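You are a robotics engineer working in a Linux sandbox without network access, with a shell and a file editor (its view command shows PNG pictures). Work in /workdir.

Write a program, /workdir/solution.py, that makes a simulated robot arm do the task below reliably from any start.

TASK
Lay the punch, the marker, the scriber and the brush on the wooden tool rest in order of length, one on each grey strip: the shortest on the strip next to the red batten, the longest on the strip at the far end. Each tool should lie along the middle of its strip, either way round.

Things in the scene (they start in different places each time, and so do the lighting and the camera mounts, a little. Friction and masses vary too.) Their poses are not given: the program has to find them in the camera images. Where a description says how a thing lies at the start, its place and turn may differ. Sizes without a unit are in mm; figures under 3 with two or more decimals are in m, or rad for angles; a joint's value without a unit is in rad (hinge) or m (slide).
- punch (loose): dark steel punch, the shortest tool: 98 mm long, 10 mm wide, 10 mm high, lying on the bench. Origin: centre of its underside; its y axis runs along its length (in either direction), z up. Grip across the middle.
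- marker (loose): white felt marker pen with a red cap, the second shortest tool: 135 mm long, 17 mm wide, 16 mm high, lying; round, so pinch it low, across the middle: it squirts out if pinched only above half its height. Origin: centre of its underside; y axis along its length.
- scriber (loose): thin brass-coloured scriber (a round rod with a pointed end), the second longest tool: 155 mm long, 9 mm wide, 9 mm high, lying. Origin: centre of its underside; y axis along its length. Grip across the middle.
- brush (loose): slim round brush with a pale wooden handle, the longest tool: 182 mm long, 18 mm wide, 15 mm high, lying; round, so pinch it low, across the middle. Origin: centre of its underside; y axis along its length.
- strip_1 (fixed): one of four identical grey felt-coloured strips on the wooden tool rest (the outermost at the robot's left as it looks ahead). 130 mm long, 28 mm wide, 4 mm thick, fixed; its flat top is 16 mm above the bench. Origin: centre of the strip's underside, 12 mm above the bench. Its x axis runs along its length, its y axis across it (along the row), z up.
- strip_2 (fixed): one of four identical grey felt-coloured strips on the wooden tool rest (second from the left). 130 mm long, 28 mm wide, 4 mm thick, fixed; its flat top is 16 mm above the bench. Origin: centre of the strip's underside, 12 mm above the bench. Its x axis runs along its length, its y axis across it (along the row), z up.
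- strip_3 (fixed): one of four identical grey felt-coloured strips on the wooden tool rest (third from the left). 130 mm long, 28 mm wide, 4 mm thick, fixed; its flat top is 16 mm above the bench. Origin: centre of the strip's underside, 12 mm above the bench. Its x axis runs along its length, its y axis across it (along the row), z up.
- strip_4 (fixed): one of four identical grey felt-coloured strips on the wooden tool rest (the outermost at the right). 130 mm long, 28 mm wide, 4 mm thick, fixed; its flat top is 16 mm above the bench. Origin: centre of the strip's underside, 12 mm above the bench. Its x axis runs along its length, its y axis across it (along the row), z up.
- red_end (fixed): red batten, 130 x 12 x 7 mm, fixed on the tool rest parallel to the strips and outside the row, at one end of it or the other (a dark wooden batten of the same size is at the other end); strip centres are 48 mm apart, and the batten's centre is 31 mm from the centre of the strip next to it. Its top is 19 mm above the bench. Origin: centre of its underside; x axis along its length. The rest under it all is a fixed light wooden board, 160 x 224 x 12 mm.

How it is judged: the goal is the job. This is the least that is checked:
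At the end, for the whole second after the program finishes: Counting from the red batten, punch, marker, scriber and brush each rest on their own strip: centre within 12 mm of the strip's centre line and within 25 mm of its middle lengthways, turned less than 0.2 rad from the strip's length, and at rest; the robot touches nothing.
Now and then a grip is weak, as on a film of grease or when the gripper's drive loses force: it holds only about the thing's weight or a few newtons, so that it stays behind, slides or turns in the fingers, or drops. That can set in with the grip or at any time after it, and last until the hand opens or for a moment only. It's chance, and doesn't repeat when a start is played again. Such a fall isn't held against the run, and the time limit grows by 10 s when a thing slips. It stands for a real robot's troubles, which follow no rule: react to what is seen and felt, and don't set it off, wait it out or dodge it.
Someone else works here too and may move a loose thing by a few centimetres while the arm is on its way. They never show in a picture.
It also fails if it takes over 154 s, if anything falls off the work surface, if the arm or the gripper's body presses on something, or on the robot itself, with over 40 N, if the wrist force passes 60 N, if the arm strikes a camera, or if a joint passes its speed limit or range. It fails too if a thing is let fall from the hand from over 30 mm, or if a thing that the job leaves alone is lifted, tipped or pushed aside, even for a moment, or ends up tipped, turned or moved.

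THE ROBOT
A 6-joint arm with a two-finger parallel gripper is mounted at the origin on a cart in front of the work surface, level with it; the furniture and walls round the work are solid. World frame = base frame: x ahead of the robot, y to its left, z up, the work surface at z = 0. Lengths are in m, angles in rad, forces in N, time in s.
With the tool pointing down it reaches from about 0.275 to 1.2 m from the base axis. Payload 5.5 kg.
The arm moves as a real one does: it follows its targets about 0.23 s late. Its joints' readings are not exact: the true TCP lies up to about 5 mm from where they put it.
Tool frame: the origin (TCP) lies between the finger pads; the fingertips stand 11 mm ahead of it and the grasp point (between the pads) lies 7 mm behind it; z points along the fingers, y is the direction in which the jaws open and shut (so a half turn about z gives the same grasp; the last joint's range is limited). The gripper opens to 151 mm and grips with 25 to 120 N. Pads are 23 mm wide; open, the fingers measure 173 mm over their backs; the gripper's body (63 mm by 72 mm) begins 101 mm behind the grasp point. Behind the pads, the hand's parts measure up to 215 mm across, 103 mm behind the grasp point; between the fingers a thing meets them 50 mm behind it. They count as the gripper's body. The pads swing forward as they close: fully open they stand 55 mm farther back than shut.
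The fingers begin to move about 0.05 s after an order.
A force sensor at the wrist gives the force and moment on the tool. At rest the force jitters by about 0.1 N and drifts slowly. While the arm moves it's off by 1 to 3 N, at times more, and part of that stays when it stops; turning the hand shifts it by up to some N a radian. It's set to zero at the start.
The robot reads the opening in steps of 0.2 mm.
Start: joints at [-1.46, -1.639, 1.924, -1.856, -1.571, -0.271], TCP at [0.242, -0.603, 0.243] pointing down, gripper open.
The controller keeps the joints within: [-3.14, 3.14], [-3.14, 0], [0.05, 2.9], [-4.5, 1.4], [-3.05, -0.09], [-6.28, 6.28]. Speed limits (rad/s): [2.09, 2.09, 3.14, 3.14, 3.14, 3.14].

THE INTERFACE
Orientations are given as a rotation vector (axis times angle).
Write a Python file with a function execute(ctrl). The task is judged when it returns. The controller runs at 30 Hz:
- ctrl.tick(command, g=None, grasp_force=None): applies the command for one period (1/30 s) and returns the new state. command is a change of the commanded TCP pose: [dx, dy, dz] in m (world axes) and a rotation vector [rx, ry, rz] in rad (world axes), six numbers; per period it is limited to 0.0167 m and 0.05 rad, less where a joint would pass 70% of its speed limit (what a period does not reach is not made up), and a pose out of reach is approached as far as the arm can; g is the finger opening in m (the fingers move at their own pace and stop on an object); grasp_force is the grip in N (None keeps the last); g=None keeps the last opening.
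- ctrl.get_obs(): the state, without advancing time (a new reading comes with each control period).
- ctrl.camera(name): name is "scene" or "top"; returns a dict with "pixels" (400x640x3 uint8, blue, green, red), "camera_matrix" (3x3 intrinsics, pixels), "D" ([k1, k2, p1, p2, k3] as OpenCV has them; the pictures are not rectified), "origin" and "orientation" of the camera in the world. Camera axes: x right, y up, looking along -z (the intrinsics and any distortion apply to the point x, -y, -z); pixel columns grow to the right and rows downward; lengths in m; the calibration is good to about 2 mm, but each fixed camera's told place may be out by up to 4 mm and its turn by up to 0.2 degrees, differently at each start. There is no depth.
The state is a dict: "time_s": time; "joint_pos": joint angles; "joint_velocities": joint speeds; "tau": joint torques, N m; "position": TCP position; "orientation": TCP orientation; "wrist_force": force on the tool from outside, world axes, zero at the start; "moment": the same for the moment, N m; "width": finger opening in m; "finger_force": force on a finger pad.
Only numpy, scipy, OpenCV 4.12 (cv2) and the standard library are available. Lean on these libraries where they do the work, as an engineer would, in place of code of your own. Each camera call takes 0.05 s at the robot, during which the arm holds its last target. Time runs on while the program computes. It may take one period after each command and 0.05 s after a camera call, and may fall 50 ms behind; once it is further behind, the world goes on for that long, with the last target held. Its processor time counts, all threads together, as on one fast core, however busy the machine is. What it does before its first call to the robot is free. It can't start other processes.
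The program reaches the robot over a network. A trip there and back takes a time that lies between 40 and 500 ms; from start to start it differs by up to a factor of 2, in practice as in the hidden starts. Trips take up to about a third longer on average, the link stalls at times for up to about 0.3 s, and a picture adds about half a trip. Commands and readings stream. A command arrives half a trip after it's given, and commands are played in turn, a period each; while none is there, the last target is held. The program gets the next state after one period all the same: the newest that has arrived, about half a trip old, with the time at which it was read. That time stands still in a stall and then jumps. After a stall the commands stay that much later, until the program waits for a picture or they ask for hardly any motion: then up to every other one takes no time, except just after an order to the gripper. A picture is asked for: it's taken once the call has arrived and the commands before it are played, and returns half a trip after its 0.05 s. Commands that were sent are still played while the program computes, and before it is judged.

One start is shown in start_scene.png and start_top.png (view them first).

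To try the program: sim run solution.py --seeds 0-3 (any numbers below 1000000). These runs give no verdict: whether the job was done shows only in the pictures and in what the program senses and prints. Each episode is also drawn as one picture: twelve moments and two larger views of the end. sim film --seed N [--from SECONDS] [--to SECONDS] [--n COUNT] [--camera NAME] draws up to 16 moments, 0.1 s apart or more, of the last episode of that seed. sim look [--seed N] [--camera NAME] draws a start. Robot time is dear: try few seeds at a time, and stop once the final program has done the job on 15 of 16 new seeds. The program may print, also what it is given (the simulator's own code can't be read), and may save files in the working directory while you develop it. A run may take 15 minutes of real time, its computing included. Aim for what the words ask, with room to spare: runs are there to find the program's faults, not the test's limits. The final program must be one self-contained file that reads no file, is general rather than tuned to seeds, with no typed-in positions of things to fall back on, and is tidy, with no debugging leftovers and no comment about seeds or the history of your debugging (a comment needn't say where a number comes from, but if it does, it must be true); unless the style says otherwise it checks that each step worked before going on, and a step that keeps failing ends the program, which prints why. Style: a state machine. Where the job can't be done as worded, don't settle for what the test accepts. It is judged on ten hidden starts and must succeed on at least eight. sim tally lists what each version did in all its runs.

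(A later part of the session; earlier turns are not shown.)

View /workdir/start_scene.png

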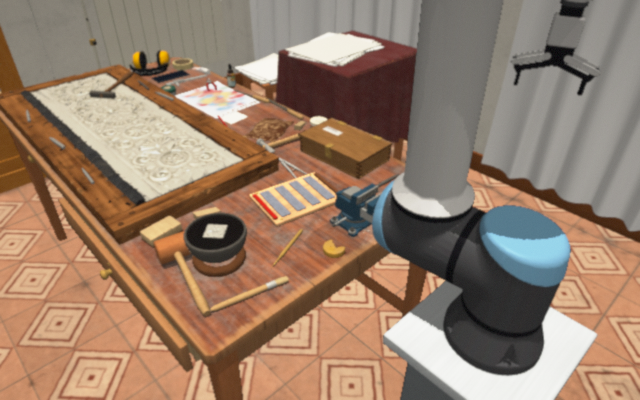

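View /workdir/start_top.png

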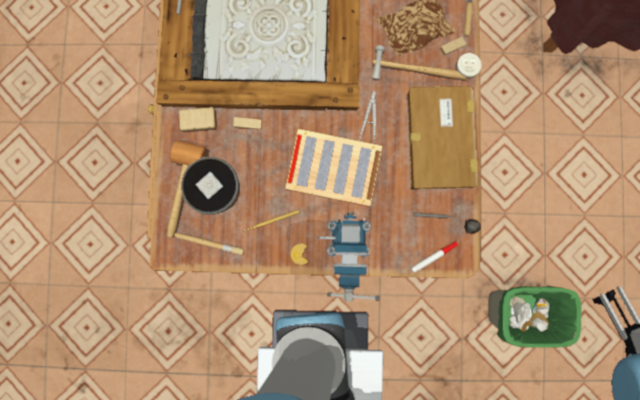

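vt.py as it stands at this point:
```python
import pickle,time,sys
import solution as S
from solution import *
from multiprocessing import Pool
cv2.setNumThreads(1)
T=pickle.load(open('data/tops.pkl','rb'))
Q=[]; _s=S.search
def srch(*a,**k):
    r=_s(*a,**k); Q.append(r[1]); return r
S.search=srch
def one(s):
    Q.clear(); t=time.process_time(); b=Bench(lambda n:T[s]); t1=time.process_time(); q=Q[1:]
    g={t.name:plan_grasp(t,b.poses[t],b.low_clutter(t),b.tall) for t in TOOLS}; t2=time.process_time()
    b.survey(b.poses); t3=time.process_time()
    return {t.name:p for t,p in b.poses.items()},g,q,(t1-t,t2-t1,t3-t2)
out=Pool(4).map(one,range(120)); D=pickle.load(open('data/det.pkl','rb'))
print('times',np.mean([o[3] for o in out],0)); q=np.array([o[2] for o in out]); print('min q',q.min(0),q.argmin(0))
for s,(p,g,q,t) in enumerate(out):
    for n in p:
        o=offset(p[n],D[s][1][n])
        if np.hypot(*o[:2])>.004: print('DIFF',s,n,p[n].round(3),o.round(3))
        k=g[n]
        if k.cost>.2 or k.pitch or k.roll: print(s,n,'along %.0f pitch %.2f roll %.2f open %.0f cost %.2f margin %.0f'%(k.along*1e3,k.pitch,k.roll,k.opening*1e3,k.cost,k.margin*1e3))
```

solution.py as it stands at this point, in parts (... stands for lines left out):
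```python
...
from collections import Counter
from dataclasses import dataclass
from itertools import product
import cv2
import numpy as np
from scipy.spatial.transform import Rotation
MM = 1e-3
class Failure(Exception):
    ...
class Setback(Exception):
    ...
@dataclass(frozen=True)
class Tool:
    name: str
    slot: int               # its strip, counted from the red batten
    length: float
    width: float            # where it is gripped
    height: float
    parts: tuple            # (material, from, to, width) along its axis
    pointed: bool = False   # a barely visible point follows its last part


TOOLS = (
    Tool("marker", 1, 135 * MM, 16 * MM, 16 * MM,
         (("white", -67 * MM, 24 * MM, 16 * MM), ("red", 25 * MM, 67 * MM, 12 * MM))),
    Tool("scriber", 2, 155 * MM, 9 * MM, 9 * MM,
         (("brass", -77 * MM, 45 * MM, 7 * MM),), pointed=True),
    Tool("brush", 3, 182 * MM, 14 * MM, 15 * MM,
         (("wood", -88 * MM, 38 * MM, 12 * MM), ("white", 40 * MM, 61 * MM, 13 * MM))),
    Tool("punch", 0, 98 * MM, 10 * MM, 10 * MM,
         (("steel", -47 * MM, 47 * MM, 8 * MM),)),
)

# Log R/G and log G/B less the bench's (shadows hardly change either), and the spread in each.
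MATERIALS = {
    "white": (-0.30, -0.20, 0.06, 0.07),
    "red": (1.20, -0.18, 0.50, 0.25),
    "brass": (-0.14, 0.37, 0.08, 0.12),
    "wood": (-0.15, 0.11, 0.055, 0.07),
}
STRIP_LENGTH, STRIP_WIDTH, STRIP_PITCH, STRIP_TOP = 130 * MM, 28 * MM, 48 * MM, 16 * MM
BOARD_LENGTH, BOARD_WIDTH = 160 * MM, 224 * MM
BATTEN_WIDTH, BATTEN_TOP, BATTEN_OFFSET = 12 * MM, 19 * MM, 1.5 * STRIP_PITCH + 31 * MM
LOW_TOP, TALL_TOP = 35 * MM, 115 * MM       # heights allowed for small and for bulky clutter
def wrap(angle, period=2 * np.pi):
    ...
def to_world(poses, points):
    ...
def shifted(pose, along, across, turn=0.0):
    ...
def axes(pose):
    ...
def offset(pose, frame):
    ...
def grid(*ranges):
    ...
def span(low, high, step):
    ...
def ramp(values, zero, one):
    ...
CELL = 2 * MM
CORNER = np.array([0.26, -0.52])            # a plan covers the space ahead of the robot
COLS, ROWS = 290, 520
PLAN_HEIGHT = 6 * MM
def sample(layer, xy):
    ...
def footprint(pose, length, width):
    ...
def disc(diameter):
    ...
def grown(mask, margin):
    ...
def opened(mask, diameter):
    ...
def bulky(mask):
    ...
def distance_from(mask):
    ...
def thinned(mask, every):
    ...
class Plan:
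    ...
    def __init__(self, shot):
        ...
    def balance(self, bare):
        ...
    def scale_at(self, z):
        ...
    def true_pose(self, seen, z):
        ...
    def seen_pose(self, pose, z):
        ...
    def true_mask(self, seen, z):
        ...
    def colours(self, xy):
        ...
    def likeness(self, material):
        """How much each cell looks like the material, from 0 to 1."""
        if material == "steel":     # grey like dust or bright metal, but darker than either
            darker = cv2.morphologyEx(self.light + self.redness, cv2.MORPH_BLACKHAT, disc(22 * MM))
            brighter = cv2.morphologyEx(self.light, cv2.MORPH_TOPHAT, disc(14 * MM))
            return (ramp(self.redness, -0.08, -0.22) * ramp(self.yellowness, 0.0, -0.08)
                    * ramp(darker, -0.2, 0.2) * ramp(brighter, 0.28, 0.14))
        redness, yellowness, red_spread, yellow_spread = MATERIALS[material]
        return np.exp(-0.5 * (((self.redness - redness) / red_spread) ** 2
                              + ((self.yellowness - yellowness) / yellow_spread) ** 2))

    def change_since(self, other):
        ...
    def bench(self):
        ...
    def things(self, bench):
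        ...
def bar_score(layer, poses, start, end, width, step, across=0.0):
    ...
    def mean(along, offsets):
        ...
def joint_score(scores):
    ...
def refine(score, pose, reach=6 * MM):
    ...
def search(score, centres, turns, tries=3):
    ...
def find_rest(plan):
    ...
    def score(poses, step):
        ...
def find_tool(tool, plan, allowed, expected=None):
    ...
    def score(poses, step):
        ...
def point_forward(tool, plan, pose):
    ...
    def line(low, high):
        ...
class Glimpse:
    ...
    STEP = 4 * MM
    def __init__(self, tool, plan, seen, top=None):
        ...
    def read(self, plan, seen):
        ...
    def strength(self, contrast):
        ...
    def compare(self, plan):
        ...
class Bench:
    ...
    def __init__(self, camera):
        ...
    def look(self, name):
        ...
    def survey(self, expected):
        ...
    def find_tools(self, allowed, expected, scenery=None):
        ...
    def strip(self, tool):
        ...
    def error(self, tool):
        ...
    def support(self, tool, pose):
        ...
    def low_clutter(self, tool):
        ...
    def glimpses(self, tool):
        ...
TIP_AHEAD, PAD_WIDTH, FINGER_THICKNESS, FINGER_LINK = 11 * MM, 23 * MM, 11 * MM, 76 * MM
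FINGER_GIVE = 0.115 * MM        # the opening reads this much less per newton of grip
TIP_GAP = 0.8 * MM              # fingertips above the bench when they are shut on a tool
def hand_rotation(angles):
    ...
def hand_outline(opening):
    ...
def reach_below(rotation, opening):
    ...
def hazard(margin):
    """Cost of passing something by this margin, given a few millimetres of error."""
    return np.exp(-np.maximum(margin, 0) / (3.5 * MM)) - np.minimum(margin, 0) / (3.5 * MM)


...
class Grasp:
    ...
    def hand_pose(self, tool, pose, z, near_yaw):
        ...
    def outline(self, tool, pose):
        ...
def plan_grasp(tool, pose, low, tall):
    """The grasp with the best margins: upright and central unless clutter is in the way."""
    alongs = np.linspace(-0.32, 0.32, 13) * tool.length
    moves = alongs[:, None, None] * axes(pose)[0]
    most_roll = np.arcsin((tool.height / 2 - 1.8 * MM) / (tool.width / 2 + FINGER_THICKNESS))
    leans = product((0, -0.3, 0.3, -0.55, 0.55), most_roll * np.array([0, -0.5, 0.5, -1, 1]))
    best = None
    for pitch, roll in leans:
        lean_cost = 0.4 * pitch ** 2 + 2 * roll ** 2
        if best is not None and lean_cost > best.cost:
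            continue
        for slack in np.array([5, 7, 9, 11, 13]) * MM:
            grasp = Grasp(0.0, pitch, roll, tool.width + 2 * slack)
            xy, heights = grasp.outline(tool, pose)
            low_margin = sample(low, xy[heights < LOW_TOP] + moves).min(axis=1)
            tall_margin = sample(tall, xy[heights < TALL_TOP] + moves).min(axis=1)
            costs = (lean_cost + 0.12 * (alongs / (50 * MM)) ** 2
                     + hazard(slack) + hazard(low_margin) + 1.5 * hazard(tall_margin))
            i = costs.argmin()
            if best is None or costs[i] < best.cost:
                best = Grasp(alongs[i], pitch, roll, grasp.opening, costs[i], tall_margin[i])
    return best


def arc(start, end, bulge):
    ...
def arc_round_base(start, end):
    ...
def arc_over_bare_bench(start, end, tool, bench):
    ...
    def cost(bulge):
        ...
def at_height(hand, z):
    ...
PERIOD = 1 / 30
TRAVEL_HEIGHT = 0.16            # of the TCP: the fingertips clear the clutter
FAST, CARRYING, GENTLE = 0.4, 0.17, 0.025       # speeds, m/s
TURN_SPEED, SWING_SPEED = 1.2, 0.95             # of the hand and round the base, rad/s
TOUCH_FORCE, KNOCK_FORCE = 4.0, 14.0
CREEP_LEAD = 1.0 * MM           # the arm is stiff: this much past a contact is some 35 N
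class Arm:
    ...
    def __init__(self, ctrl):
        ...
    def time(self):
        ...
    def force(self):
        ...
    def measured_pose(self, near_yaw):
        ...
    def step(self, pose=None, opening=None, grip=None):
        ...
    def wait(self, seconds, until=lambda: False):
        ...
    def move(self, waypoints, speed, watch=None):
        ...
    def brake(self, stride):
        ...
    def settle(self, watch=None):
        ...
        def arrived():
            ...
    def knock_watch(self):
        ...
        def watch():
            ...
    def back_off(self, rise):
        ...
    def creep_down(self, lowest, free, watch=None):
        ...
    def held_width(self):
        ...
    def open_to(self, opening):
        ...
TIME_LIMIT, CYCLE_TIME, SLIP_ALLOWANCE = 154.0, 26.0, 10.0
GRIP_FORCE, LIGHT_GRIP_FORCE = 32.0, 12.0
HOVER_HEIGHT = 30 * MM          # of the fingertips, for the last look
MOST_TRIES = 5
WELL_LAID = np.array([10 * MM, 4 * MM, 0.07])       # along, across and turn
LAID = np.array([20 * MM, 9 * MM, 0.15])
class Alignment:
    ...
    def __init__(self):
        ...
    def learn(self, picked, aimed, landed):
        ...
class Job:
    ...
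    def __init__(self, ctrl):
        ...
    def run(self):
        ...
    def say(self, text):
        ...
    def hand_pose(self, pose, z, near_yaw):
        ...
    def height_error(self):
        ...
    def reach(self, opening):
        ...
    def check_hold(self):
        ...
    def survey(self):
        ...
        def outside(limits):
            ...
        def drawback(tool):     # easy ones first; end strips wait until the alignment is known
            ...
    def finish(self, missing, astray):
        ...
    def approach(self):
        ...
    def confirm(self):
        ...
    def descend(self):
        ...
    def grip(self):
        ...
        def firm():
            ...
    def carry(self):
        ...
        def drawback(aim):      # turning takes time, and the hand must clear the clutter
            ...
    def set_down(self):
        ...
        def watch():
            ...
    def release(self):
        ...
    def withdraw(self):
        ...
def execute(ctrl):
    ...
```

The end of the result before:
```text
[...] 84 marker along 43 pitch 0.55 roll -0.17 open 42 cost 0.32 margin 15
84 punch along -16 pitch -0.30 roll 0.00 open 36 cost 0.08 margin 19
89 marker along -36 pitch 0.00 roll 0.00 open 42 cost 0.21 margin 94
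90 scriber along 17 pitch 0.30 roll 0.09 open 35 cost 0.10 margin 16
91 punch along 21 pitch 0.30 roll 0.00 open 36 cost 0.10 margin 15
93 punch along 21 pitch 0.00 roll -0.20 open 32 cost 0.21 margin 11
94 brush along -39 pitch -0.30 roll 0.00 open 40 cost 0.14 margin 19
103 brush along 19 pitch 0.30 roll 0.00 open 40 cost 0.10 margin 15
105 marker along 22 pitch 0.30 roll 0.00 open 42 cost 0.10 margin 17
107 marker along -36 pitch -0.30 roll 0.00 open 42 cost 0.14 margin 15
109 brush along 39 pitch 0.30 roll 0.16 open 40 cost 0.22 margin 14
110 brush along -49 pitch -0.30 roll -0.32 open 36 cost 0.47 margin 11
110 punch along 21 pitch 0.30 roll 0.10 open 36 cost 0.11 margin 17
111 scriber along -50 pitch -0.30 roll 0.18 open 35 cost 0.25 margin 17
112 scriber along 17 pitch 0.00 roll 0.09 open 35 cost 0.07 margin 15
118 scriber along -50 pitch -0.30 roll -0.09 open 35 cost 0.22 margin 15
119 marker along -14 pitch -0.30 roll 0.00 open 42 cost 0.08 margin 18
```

```bash
cd /workdir; python3 - <<'E'
s=open('solution.py').read()
def rep(a,b):
    global s
    assert s.count(a)==1,(s.count(a),a); s=s.replace(a,b)
rep('''    parts: tuple            # (material''','''    shank: tuple            # the stretch of its axis that can be gripped
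    parts: tuple            # (material''')
rep('16 * MM, 16 * MM,\n','16 * MM, 16 * MM, (-50 * MM, 45 * MM),\n')
rep('9 * MM, 9 * MM,\n','9 * MM, 9 * MM, (-60 * MM, 20 * MM),\n')
rep('14 * MM, 15 * MM,\n','14 * MM, 15 * MM, (-60 * MM, 50 * MM),\n')
rep('10 * MM, 10 * MM,\n','10 * MM, 10 * MM, (-27 * MM, 27 * MM),\n')
rep('''            brighter = cv2.morphologyEx(self.light, cv2.MORPH_TOPHAT, disc(14 * MM))
''','''            brighter = cv2.dilate(cv2.morphologyEx(self.light, cv2.MORPH_TOPHAT, disc(14 * MM)), disc(8 * MM))
''')
rep("ramp(brighter, 0.28, 0.14)","ramp(brighter, 0.32, 0.18)")
rep('''    return np.exp(-np.maximum(margin, 0) / (3.5 * MM)) - np.minimum(margin, 0) / (3.5 * MM)''',
'''    clear, overlap = np.maximum(margin, 0), np.maximum(-margin, 0)
    return np.exp(-clear / (6 * MM) - (clear / (9 * MM)) ** 2) + overlap / (6 * MM)''')
rep('''    alongs = np.linspace(-0.32, 0.32, 13) * tool.length
    moves = alongs[:, None, None] * axes(pose)[0]
''','')
rep("- 1.8 * MM) / (tool","- 2 * MM) / (tool")
rep('''        lean_cost = 0.4 * pitch ** 2 + 2 * roll ** 2
        if best is not None and lean_cost > best.cost:
            continue
''','''        lean_cost = 0.05 * bool(pitch or roll) + 0.4 * pitch ** 2 + 2.5 * roll ** 2
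        if best is not None and lean_cost > best.cost:
            continue
        contacts = np.append(span(*tool.shank, 6 * MM), 0)
        alongs = contacts - 0.55 * PAD_WIDTH * pitch    # a pitched pad grips with its low corner
        moves = alongs[:, None, None] * axes(pose)[0]
''')
rep("0.12 * (alongs / (50 * MM)) ** 2","0.12 * (contacts / (50 * MM)) ** 2")
open('solution.py','w').write(s)
E
python3 vt.py | tail -n +1
cat > tail.py <<'E'


# ---- development logging
import pickle, time as _time, traceback
_execute = execute
class _Proxy:
    def __init__(s, c): s.c=c; s.log=[]; s.pics=[]; s.state=''; s.ev=[]
    def get_obs(s): return s.c.get_obs()
    def tick(s,*a):
        o=s.c.tick(*a); s.log.append(dict(o,state=s.state,cmd=a)); return o
    def camera(s,n):
        p=s.c.camera(n); s.pics.append((s.state,n,s.log[-1]['time_s'] if s.log else 0,p)); return p
def execute(ctrl):
    P=_Proxy(ctrl)
    def deco(name):
        f=getattr(Job,name)
        def g(self):
            P.state=name; t=self.arm.time; r=f(self); m=''
            if name=='survey' and r: k=self.grasp; m='%s at %s along %.0f pitch %.2f roll %.2f open %.0f cost %.2f margin %.0f shift %s'%(self.tool.name,self.pose.round(3),k.along*1e3,k.pitch,k.roll,k.opening*1e3,k.cost,k.margin*1e3,(self.alignment.shift*1e3).round(1))
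            if name=='survey': P.ev.append((t,{k.name:v for k,v in self.bench.poses.items()},self.bench.rest))
            if name=='survey' and not r: m=' '.join('%s %s'%(k.name,(self.bench.error(k)*[1e3,1e3,1]).round(2)) for k in self.bench.poses)
            if name=='confirm': m='%s %s'%(P.cmp[-2:],self.seen_in_place)
            if name=='grip': m='w %.1f zerr %.1f'%(self.arm.held_width()*1e3,self.touches[-1][2]*1e3)
            if name=='set_down': m='dz %.1f f %.1f w %.1f'%((self.arm.pose[2]-STRIP_TOP-self.height_error()[0]-self.hand_height)*1e3,self.arm.state['finger_force'],self.arm.held_width()*1e3)
            if m: print('   [%5.1f %s] %s'%(self.arm.time,name,m))
            return r
        setattr(Job,name,g)
    for n in 'survey approach confirm descend grip carry set_down release withdraw'.split(): deco(n)
    P.cmp=[]; _c=Glimpse.compare
    def c(self,plan):
        r=_c(self,plan); P.cmp.append(tuple(int(round(x*1e3)) for x in r)); return r
    Glimpse.compare=c
    try: _execute(P)
    except Exception: traceback.print_exc(); print(traceback.format_exc())
    finally:
        o=P.pics[0][3]['origin']; n='data/run_%d_%d.pkl'%(abs(o[0]*1e6),_time.time()%1e5)
        pickle.dump((P.log,P.pics,P.ev),open(n,'wb')); print(n)
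E
cat > go.sh <<'E'
cd /workdir; cat solution.py tail.py > devrun.py; sim run devrun.py --seeds $1
E
bash go.sh 0-1
```

```text
times [0.87562837 0.12118523 0.13886085]
min q [0.61508298 0.57886082 0.50584263 0.39681256] [49 71 71 20]
9 scriber along -53 pitch -0.55 roll 0.16 open 27 cost 0.56 margin 10
12 punch along 9 pitch 0.00 roll -0.09 open 32 cost 0.14 margin 12
DIFF 20 punch [ 0.415 -0.346  0.824] [0.342 0.227 0.834]
23 marker along 41 pitch 0.30 roll 0.00 open 42 cost 0.20 margin 17
26 scriber along 16 pitch 0.30 roll 0.08 open 35 cost 0.16 margin 13
27 scriber along -56 pitch -0.30 roll 0.08 open 27 cost 0.45 margin 16
34 marker along -43 pitch -0.55 roll -0.16 open 34 cost 0.53 margin 10
35 punch along -20 pitch -0.55 roll 0.00 open 36 cost 0.24 margin 13
37 scriber along 16 pitch 0.30 roll -0.08 open 35 cost 0.16 margin 13
41 scriber along 16 pitch 0.30 roll 0.16 open 27 cost 0.36 margin 15
42 punch along 20 pitch 0.55 roll 0.09 open 36 cost 0.25 margin 16
43 brush along 40 pitch 0.30 roll 0.16 open 40 cost 0.27 margin 13
46 scriber along -53 pitch -0.55 roll -0.08 open 35 cost 0.41 margin 12
46 punch along 20 pitch 0.55 roll -0.19 open 20 cost 0.89 margin 7
47 scriber along -53 pitch -0.55 roll -0.16 open 27 cost 0.61 margin 9
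48 scriber along -56 pitch -0.30 roll -0.08 open 31 cost 0.37 margin 12
50 brush along -56 pitch -0.30 roll 0.00 open 40 cost 0.30 margin 13
55 brush along 7 pitch 0.00 roll 0.16 open 40 cost 0.15 margin 13
66 marker along -46 pitch -0.30 roll 0.16 open 42 cost 0.34 margin 11
67 marker along 35 pitch 0.30 roll 0.00 open 42 cost 0.19 margin 13
72 punch along 20 pitch 0.55 roll -0.19 open 24 cost 0.78 margin 6
73 punch along 20 pitch 0.55 roll -0.09 open 36 cost 0.26 margin 13
76 marker along -14 pitch 0.00 roll -0.16 open 42 cost 0.16 margin 13
79 scriber along 13 pitch 0.55 roll -0.08 open 35 cost 0.25 margin 12
84 marker along 38 pitch 0.55 roll -0.16 open 38 cost 0.40 margin 13
90 scriber along 16 pitch 0.30 roll 0.08 open 35 cost 0.14 margin 15
91 punch along 23 pitch 0.30 roll 0.00 open 36 cost 0.14 margin 17
93 punch along 21 pitch 0.00 roll -0.19 open 32 cost 0.26 margin 11
109 brush along 40 pitch 0.30 roll 0.16 open 40 cost 0.27 margin 14
110 brush along -50 pitch -0.30 roll -0.31 open 36 cost 0.58 margin 10
110 punch along 17 pitch 0.30 roll 0.09 open 36 cost 0.16 margin 14
111 scriber along -50 pitch -0.30 roll 0.08 open 31 cost 0.30 margin 13
118 scriber along -50 pitch -0.30 roll -0.08 open 35 cost 0.26 margin 15
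seed 0: ran (84.83 s, 0.38 s of it while the program computed)
  peaks (forces smoothed over 0.04 s; joint_speed as a share of its limit): {'wrist_N': 26.01, 'joint_speed': 0.36}
  printed:
       [  0.0 survey] scriber at [ 0.379 -0.248  7.615] along 0 pitch 0.00 roll 0.00 open 35 cost 0.01 margin 119 shift [0. 0.]
       [  3.3 confirm] [(44, 0), (0, 0)] True
       [  7.1 grip] w 9.3 zerr 3.3
       [ 14.7 set_down] dz 0.7 f 10.2 w 9.0
      18.6 s  scriber: lies 1.5 mm off the centre line, 6.6 mm along, turned 0.00 rad
       [ 18.6 survey] marker at [0.431 0.231 1.569] along -20 pitch 0.00 roll 0.00 open 42 cost 0.05 margin 13 shift [-3.1 -1. ]
      23.0 s  marker: it is no longer where it was
       [ 27.2 survey] marker at [0.431 0.231 1.569] along -20 pitch 0.00 roll 0.00 open 42 cost 0.05 margin 13 shift [-3.1 -1. ]
       [ 32.0 confirm] [(44, 0), (80, 4)] True
       [ 35.6 grip] w 15.6 zerr 3.4
       [ 42.9 set_down] dz 0.7 f 7.4 w 15.1
      46.9 s  marker: lies -1.0 mm off the centre line, -0.1 mm along, turned 0.00 rad
       [ 46.9 survey] brush at [ 0.45  -0.291  1.508] along 0 pitch 0.00 roll 0.00 open 40 cost 0.01 margin 60 shift [-3.3 -0.4]
       [ 50.0 confirm] [(48, 0), (0, 0)] True
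       [ 53.6 grip] w 15.2 zerr 3.5
       [ 60.9 set_down] dz 0.1 f 8.7 w 14.6
      64.5 s  brush: lies 0.2 mm off the centre line, -0.5 mm along, turned -0.01 rad
       [ 64.5 survey] punch at [0.477 0.073 8.607] along -3 pitch 0.00 roll 0.00 open 36 cost 0.02 margin 38 shift [-3.1 -0.5]
       [ 68.7 confirm] [(0, 0), (84, 0)] True
       [ 72.2 grip] w 10.8 zerr 3.4
       [ 78.8 set_down] dz 0.7 f 7.7 w 10.3
      83.2 s  punch: lies -1.0 mm off the centre line, 0.3 mm along, turned -0.02 rad
      83.2 s  all four tools lie on their strips
       [ 83.2 survey] marker [ 0.43 -0.91  0.  ] scriber [6.59 1.76 0.  ] brush [-0.47  0.26 -0.01] punch [ 0.31 -0.96 -0.02]
    data/run_408046_21222.pkl
seed 1: ran (105.55 s, 0.56 s of it while the program computed)
  peaks (forces smoothed over 0.04 s; joint_speed as a share of its limit): {'wrist_N': 25.4, 'joint_speed': 0.48}
  printed:
       [  0.0 survey] scriber at [0.397 0.21  7.592] along 0 pitch 0.00 roll 0.00 open 35 cost 0.01 margin 45 shift [0. 0.]
       [  5.0 confirm] [(76, 0), (88, 0)] True
       [  9.1 grip] w 9.3 zerr 3.4
       [ 16.7 set_down] dz 0.7 f 10.1 w 9.0
      20.8 s  scriber: lies 7.1 mm off the centre line, -11.0 mm along, turned 0.01 rad
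       [ 20.8 survey] marker at [ 0.51  -0.172  4.529] along -8 pitch 0.00 roll 0.00 open 42 cost 0.02 margin 16 shift [ 3.8 -6.2]
       [ 24.4 confirm] [(16, 0), (0, 0)] False
       [ 33.9 grip] w 16.0 zerr 3.5
       [ 41.6 set_down] dz 0.6 f 7.6 w 15.6
      45.8 s  marker: lies -0.1 mm off the centre line, -1.0 mm along, turned 0.00 rad
       [ 45.8 survey] brush at [ 0.433 -0.304  5.052] along 0 pitch 0.00 roll 0.00 open 40 cost 0.01 margin 70 shift [ 4.3 -6.1]
       [ 49.0 confirm] [(76, 0), (0, 0)] True
       [ 52.9 grip] w 15.2 zerr 3.5
       [ 61.1 set_down] dz 0.3 f 7.5 w 14.7
      65.1 s  brush: lies 0.2 mm off the centre line, 1.4 mm along, turned -0.03 rad
       [ 65.1 survey] punch at [0.487 0.156 5.034] along 0 pitch 0.00 roll 0.00 open 36 cost 0.05 margin 20 shift [ 3.7 -6.3]
       [ 69.6 confirm] [(24, 0), (64, 0)] True
       [ 73.5 grip] w 10.8 zerr 3.4
       [ 80.6 set_down] dz 0.6 f 7.8 w 10.3
      85.0 s  punch: lies -0.4 mm off the centre line, -4.9 mm along, turned 0.00 rad
       [ 85.0 survey] scriber at [0.621 0.054 6.483] along 0 pitch 0.00 roll 0.00 open 23 cost 0.27 margin 92 shift [ 5.1 -5.8]
       [ 89.2 confirm] [(0, 0), (112, 0)] True
       [ 93.8 grip] w 9.3 zerr 3.4
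       [ 99.8 set_down] dz 0.3 f 10.2 w 9.1
     103.9 s  scriber: lies 0.2 mm off the centre line, -0.1 mm along, turned 0.00 rad
     103.9 s  all four tools lie on their strips
       [103.9 survey] marker [-1.01 -0.14  0.  ] scriber [-0.14  0.19  0.  ] brush [ 0.33  0.36 -0.03] punch [-4.87 -0.43  0.  ]
    data/run_410296_21260.pkl
seed 0 drawn, picture: /workdir/pics/film_8_0.png
seed 1 drawn, picture: /workdir/pics/film_8_1.png
2 run
```

View /workdir/pics/film_8_0.png

```bash
cd /workdir; cat > hov.py <<'E'
import sys,pickle
from solution import *
ims=[]
for f in sys.argv[1:]:
  log,pics,ev=pickle.load(open(f,'rb')); T=np.array([l['time_s'] for l in log])
  for i,(st,n,t,p) in enumerate(pics):
    if st=='confirm' and n=='top':
        pos=log[np.searchsorted(T,t)]['position']; row=[]
        for q in (pics[i-2],pics[i],pics[i-1],pics[i+1]):
            P=Plan(q[3]).pixels; xy=grid(np.linspace(.11,-.11,220),np.linspace(.11,-.11,220)).reshape(220,220,2)+pos[:2]
            row.append(np.dstack([sample(P[...,c].copy(),xy) for c in range(3)]))
        ims.append(np.hstack(row))
if len(ims)%2: ims.append(ims[0]*0)
cv2.imwrite('a.png',np.vstack([np.hstack(ims[i:i+2]) for i in range(0,len(ims),2)]))
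E
python3 hov.py data/run_408046_21222.pkl data/run_410296_21260.pkl
cat > peaks.py <<'E'
import sys,pickle,numpy as np,itertools
for f in sys.argv[1:]:
  log,pics,ev=pickle.load(open(f,'rb'))
  print(f,' '.join('%s:%.1fs/%.0fN'%(k[:4],g[-1]['time_s']-g[0]['time_s'],max(np.linalg.norm(l['wrist_force']) for l in g)) for k,g in ((k,list(g)) for k,g in itertools.groupby(log,lambda l:l['state']))))
E
python3 peaks.py data/run_408046_21222.pkl data/run_410296_21260.pkl
```

View /workdir/a.png

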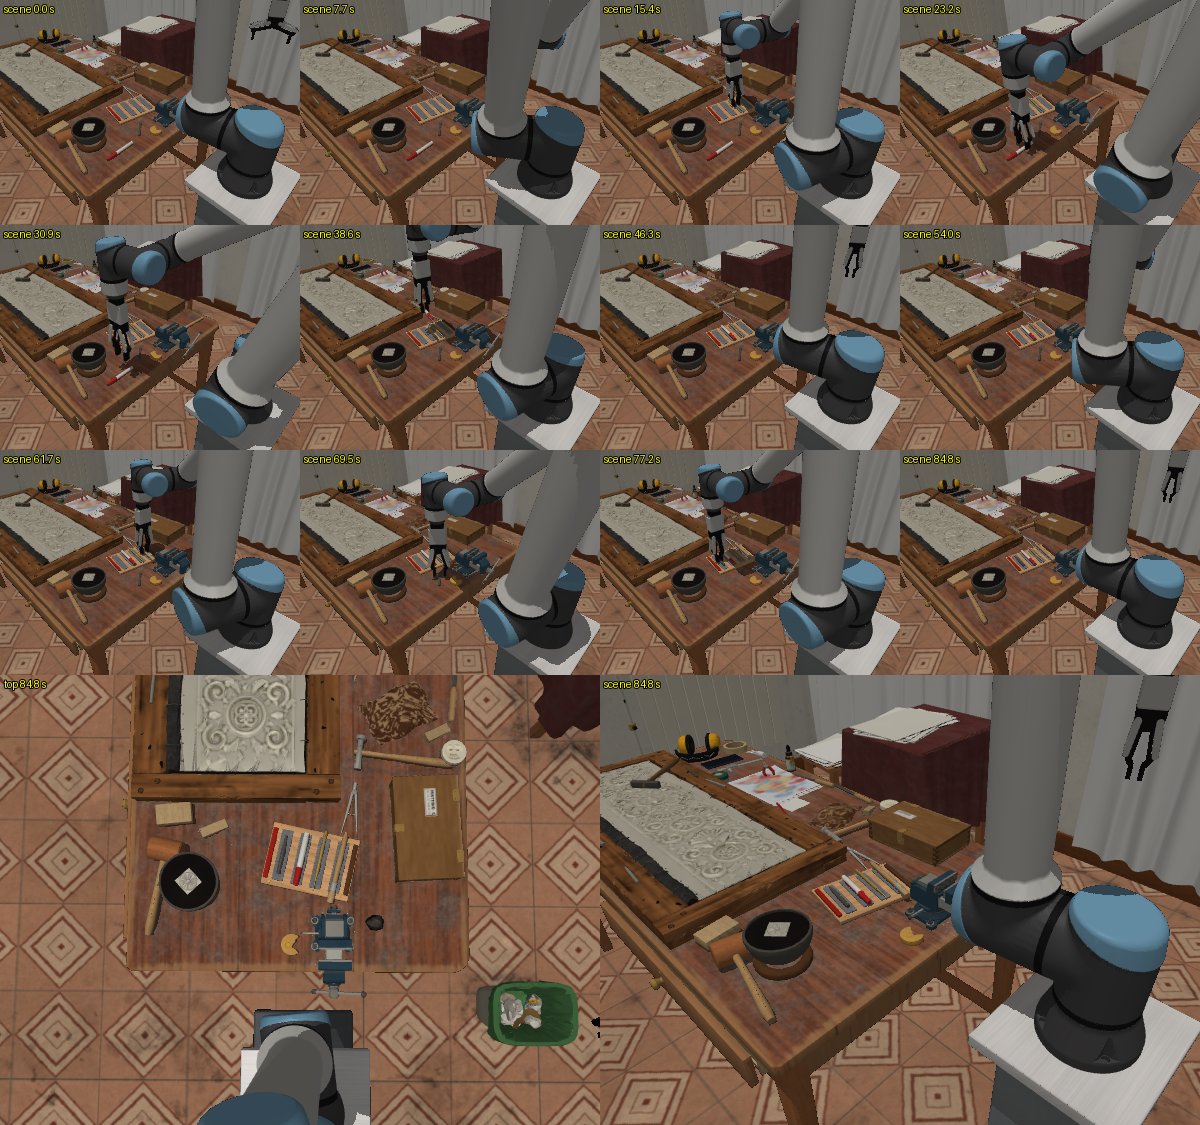

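```text
data/run_408046_21222.pkl appr:2.7s/4N desc:2.9s/26N grip:0.5s/7N carr:3.3s/5N set_:4.3s/8N rele:0.5s/12N with:3.3s/6N appr:4.1s/3N with:3.9s/3N appr:4.4s/3N desc:2.6s/18N grip:0.5s/12N carr:3.1s/5N set_:4.2s/8N rele:0.5s/12N with:3.4s/6N appr:2.7s/4N desc:2.7s/23N grip:0.5s/6N carr:2.9s/5N set_:4.4s/9N rele:0.5s/12N with:3.1s/6N appr:3.8s/4N desc:2.6s/27N grip:0.5s/5N carr:2.2s/5N set_:4.4s/9N rele:0.8s/12N with:3.6s/6N
data/run_410296_21260.pkl appr:4.1s/4N desc:3.0s/21N grip:0.5s/20N carr:3.1s/6N set_:4.5s/9N rele:0.6s/14N with:3.5s/7N appr:3.2s/3N desc:8.4s/25N grip:0.6s/25N carr:3.0s/6N set_:4.6s/10N rele:0.6s/15N with:3.6s/7N appr:2.7s/3N desc:2.8s/27N grip:0.6s/8N carr:3.5s/5N set_:4.6s/7N rele:0.6s/11N with:3.4s/7N appr:4.0s/3N desc:2.8s/26N grip:0.6s/12N carr:2.5s/4N set_:4.5s/7N rele:0.6s/12N with:3.8s/8N appr:3.8s/8N desc:3.5s/6N grip:0.5s/9N carr:1.3s/7N set_:4.6s/8N rele:0.6s/12N with:3.5s/7N
```

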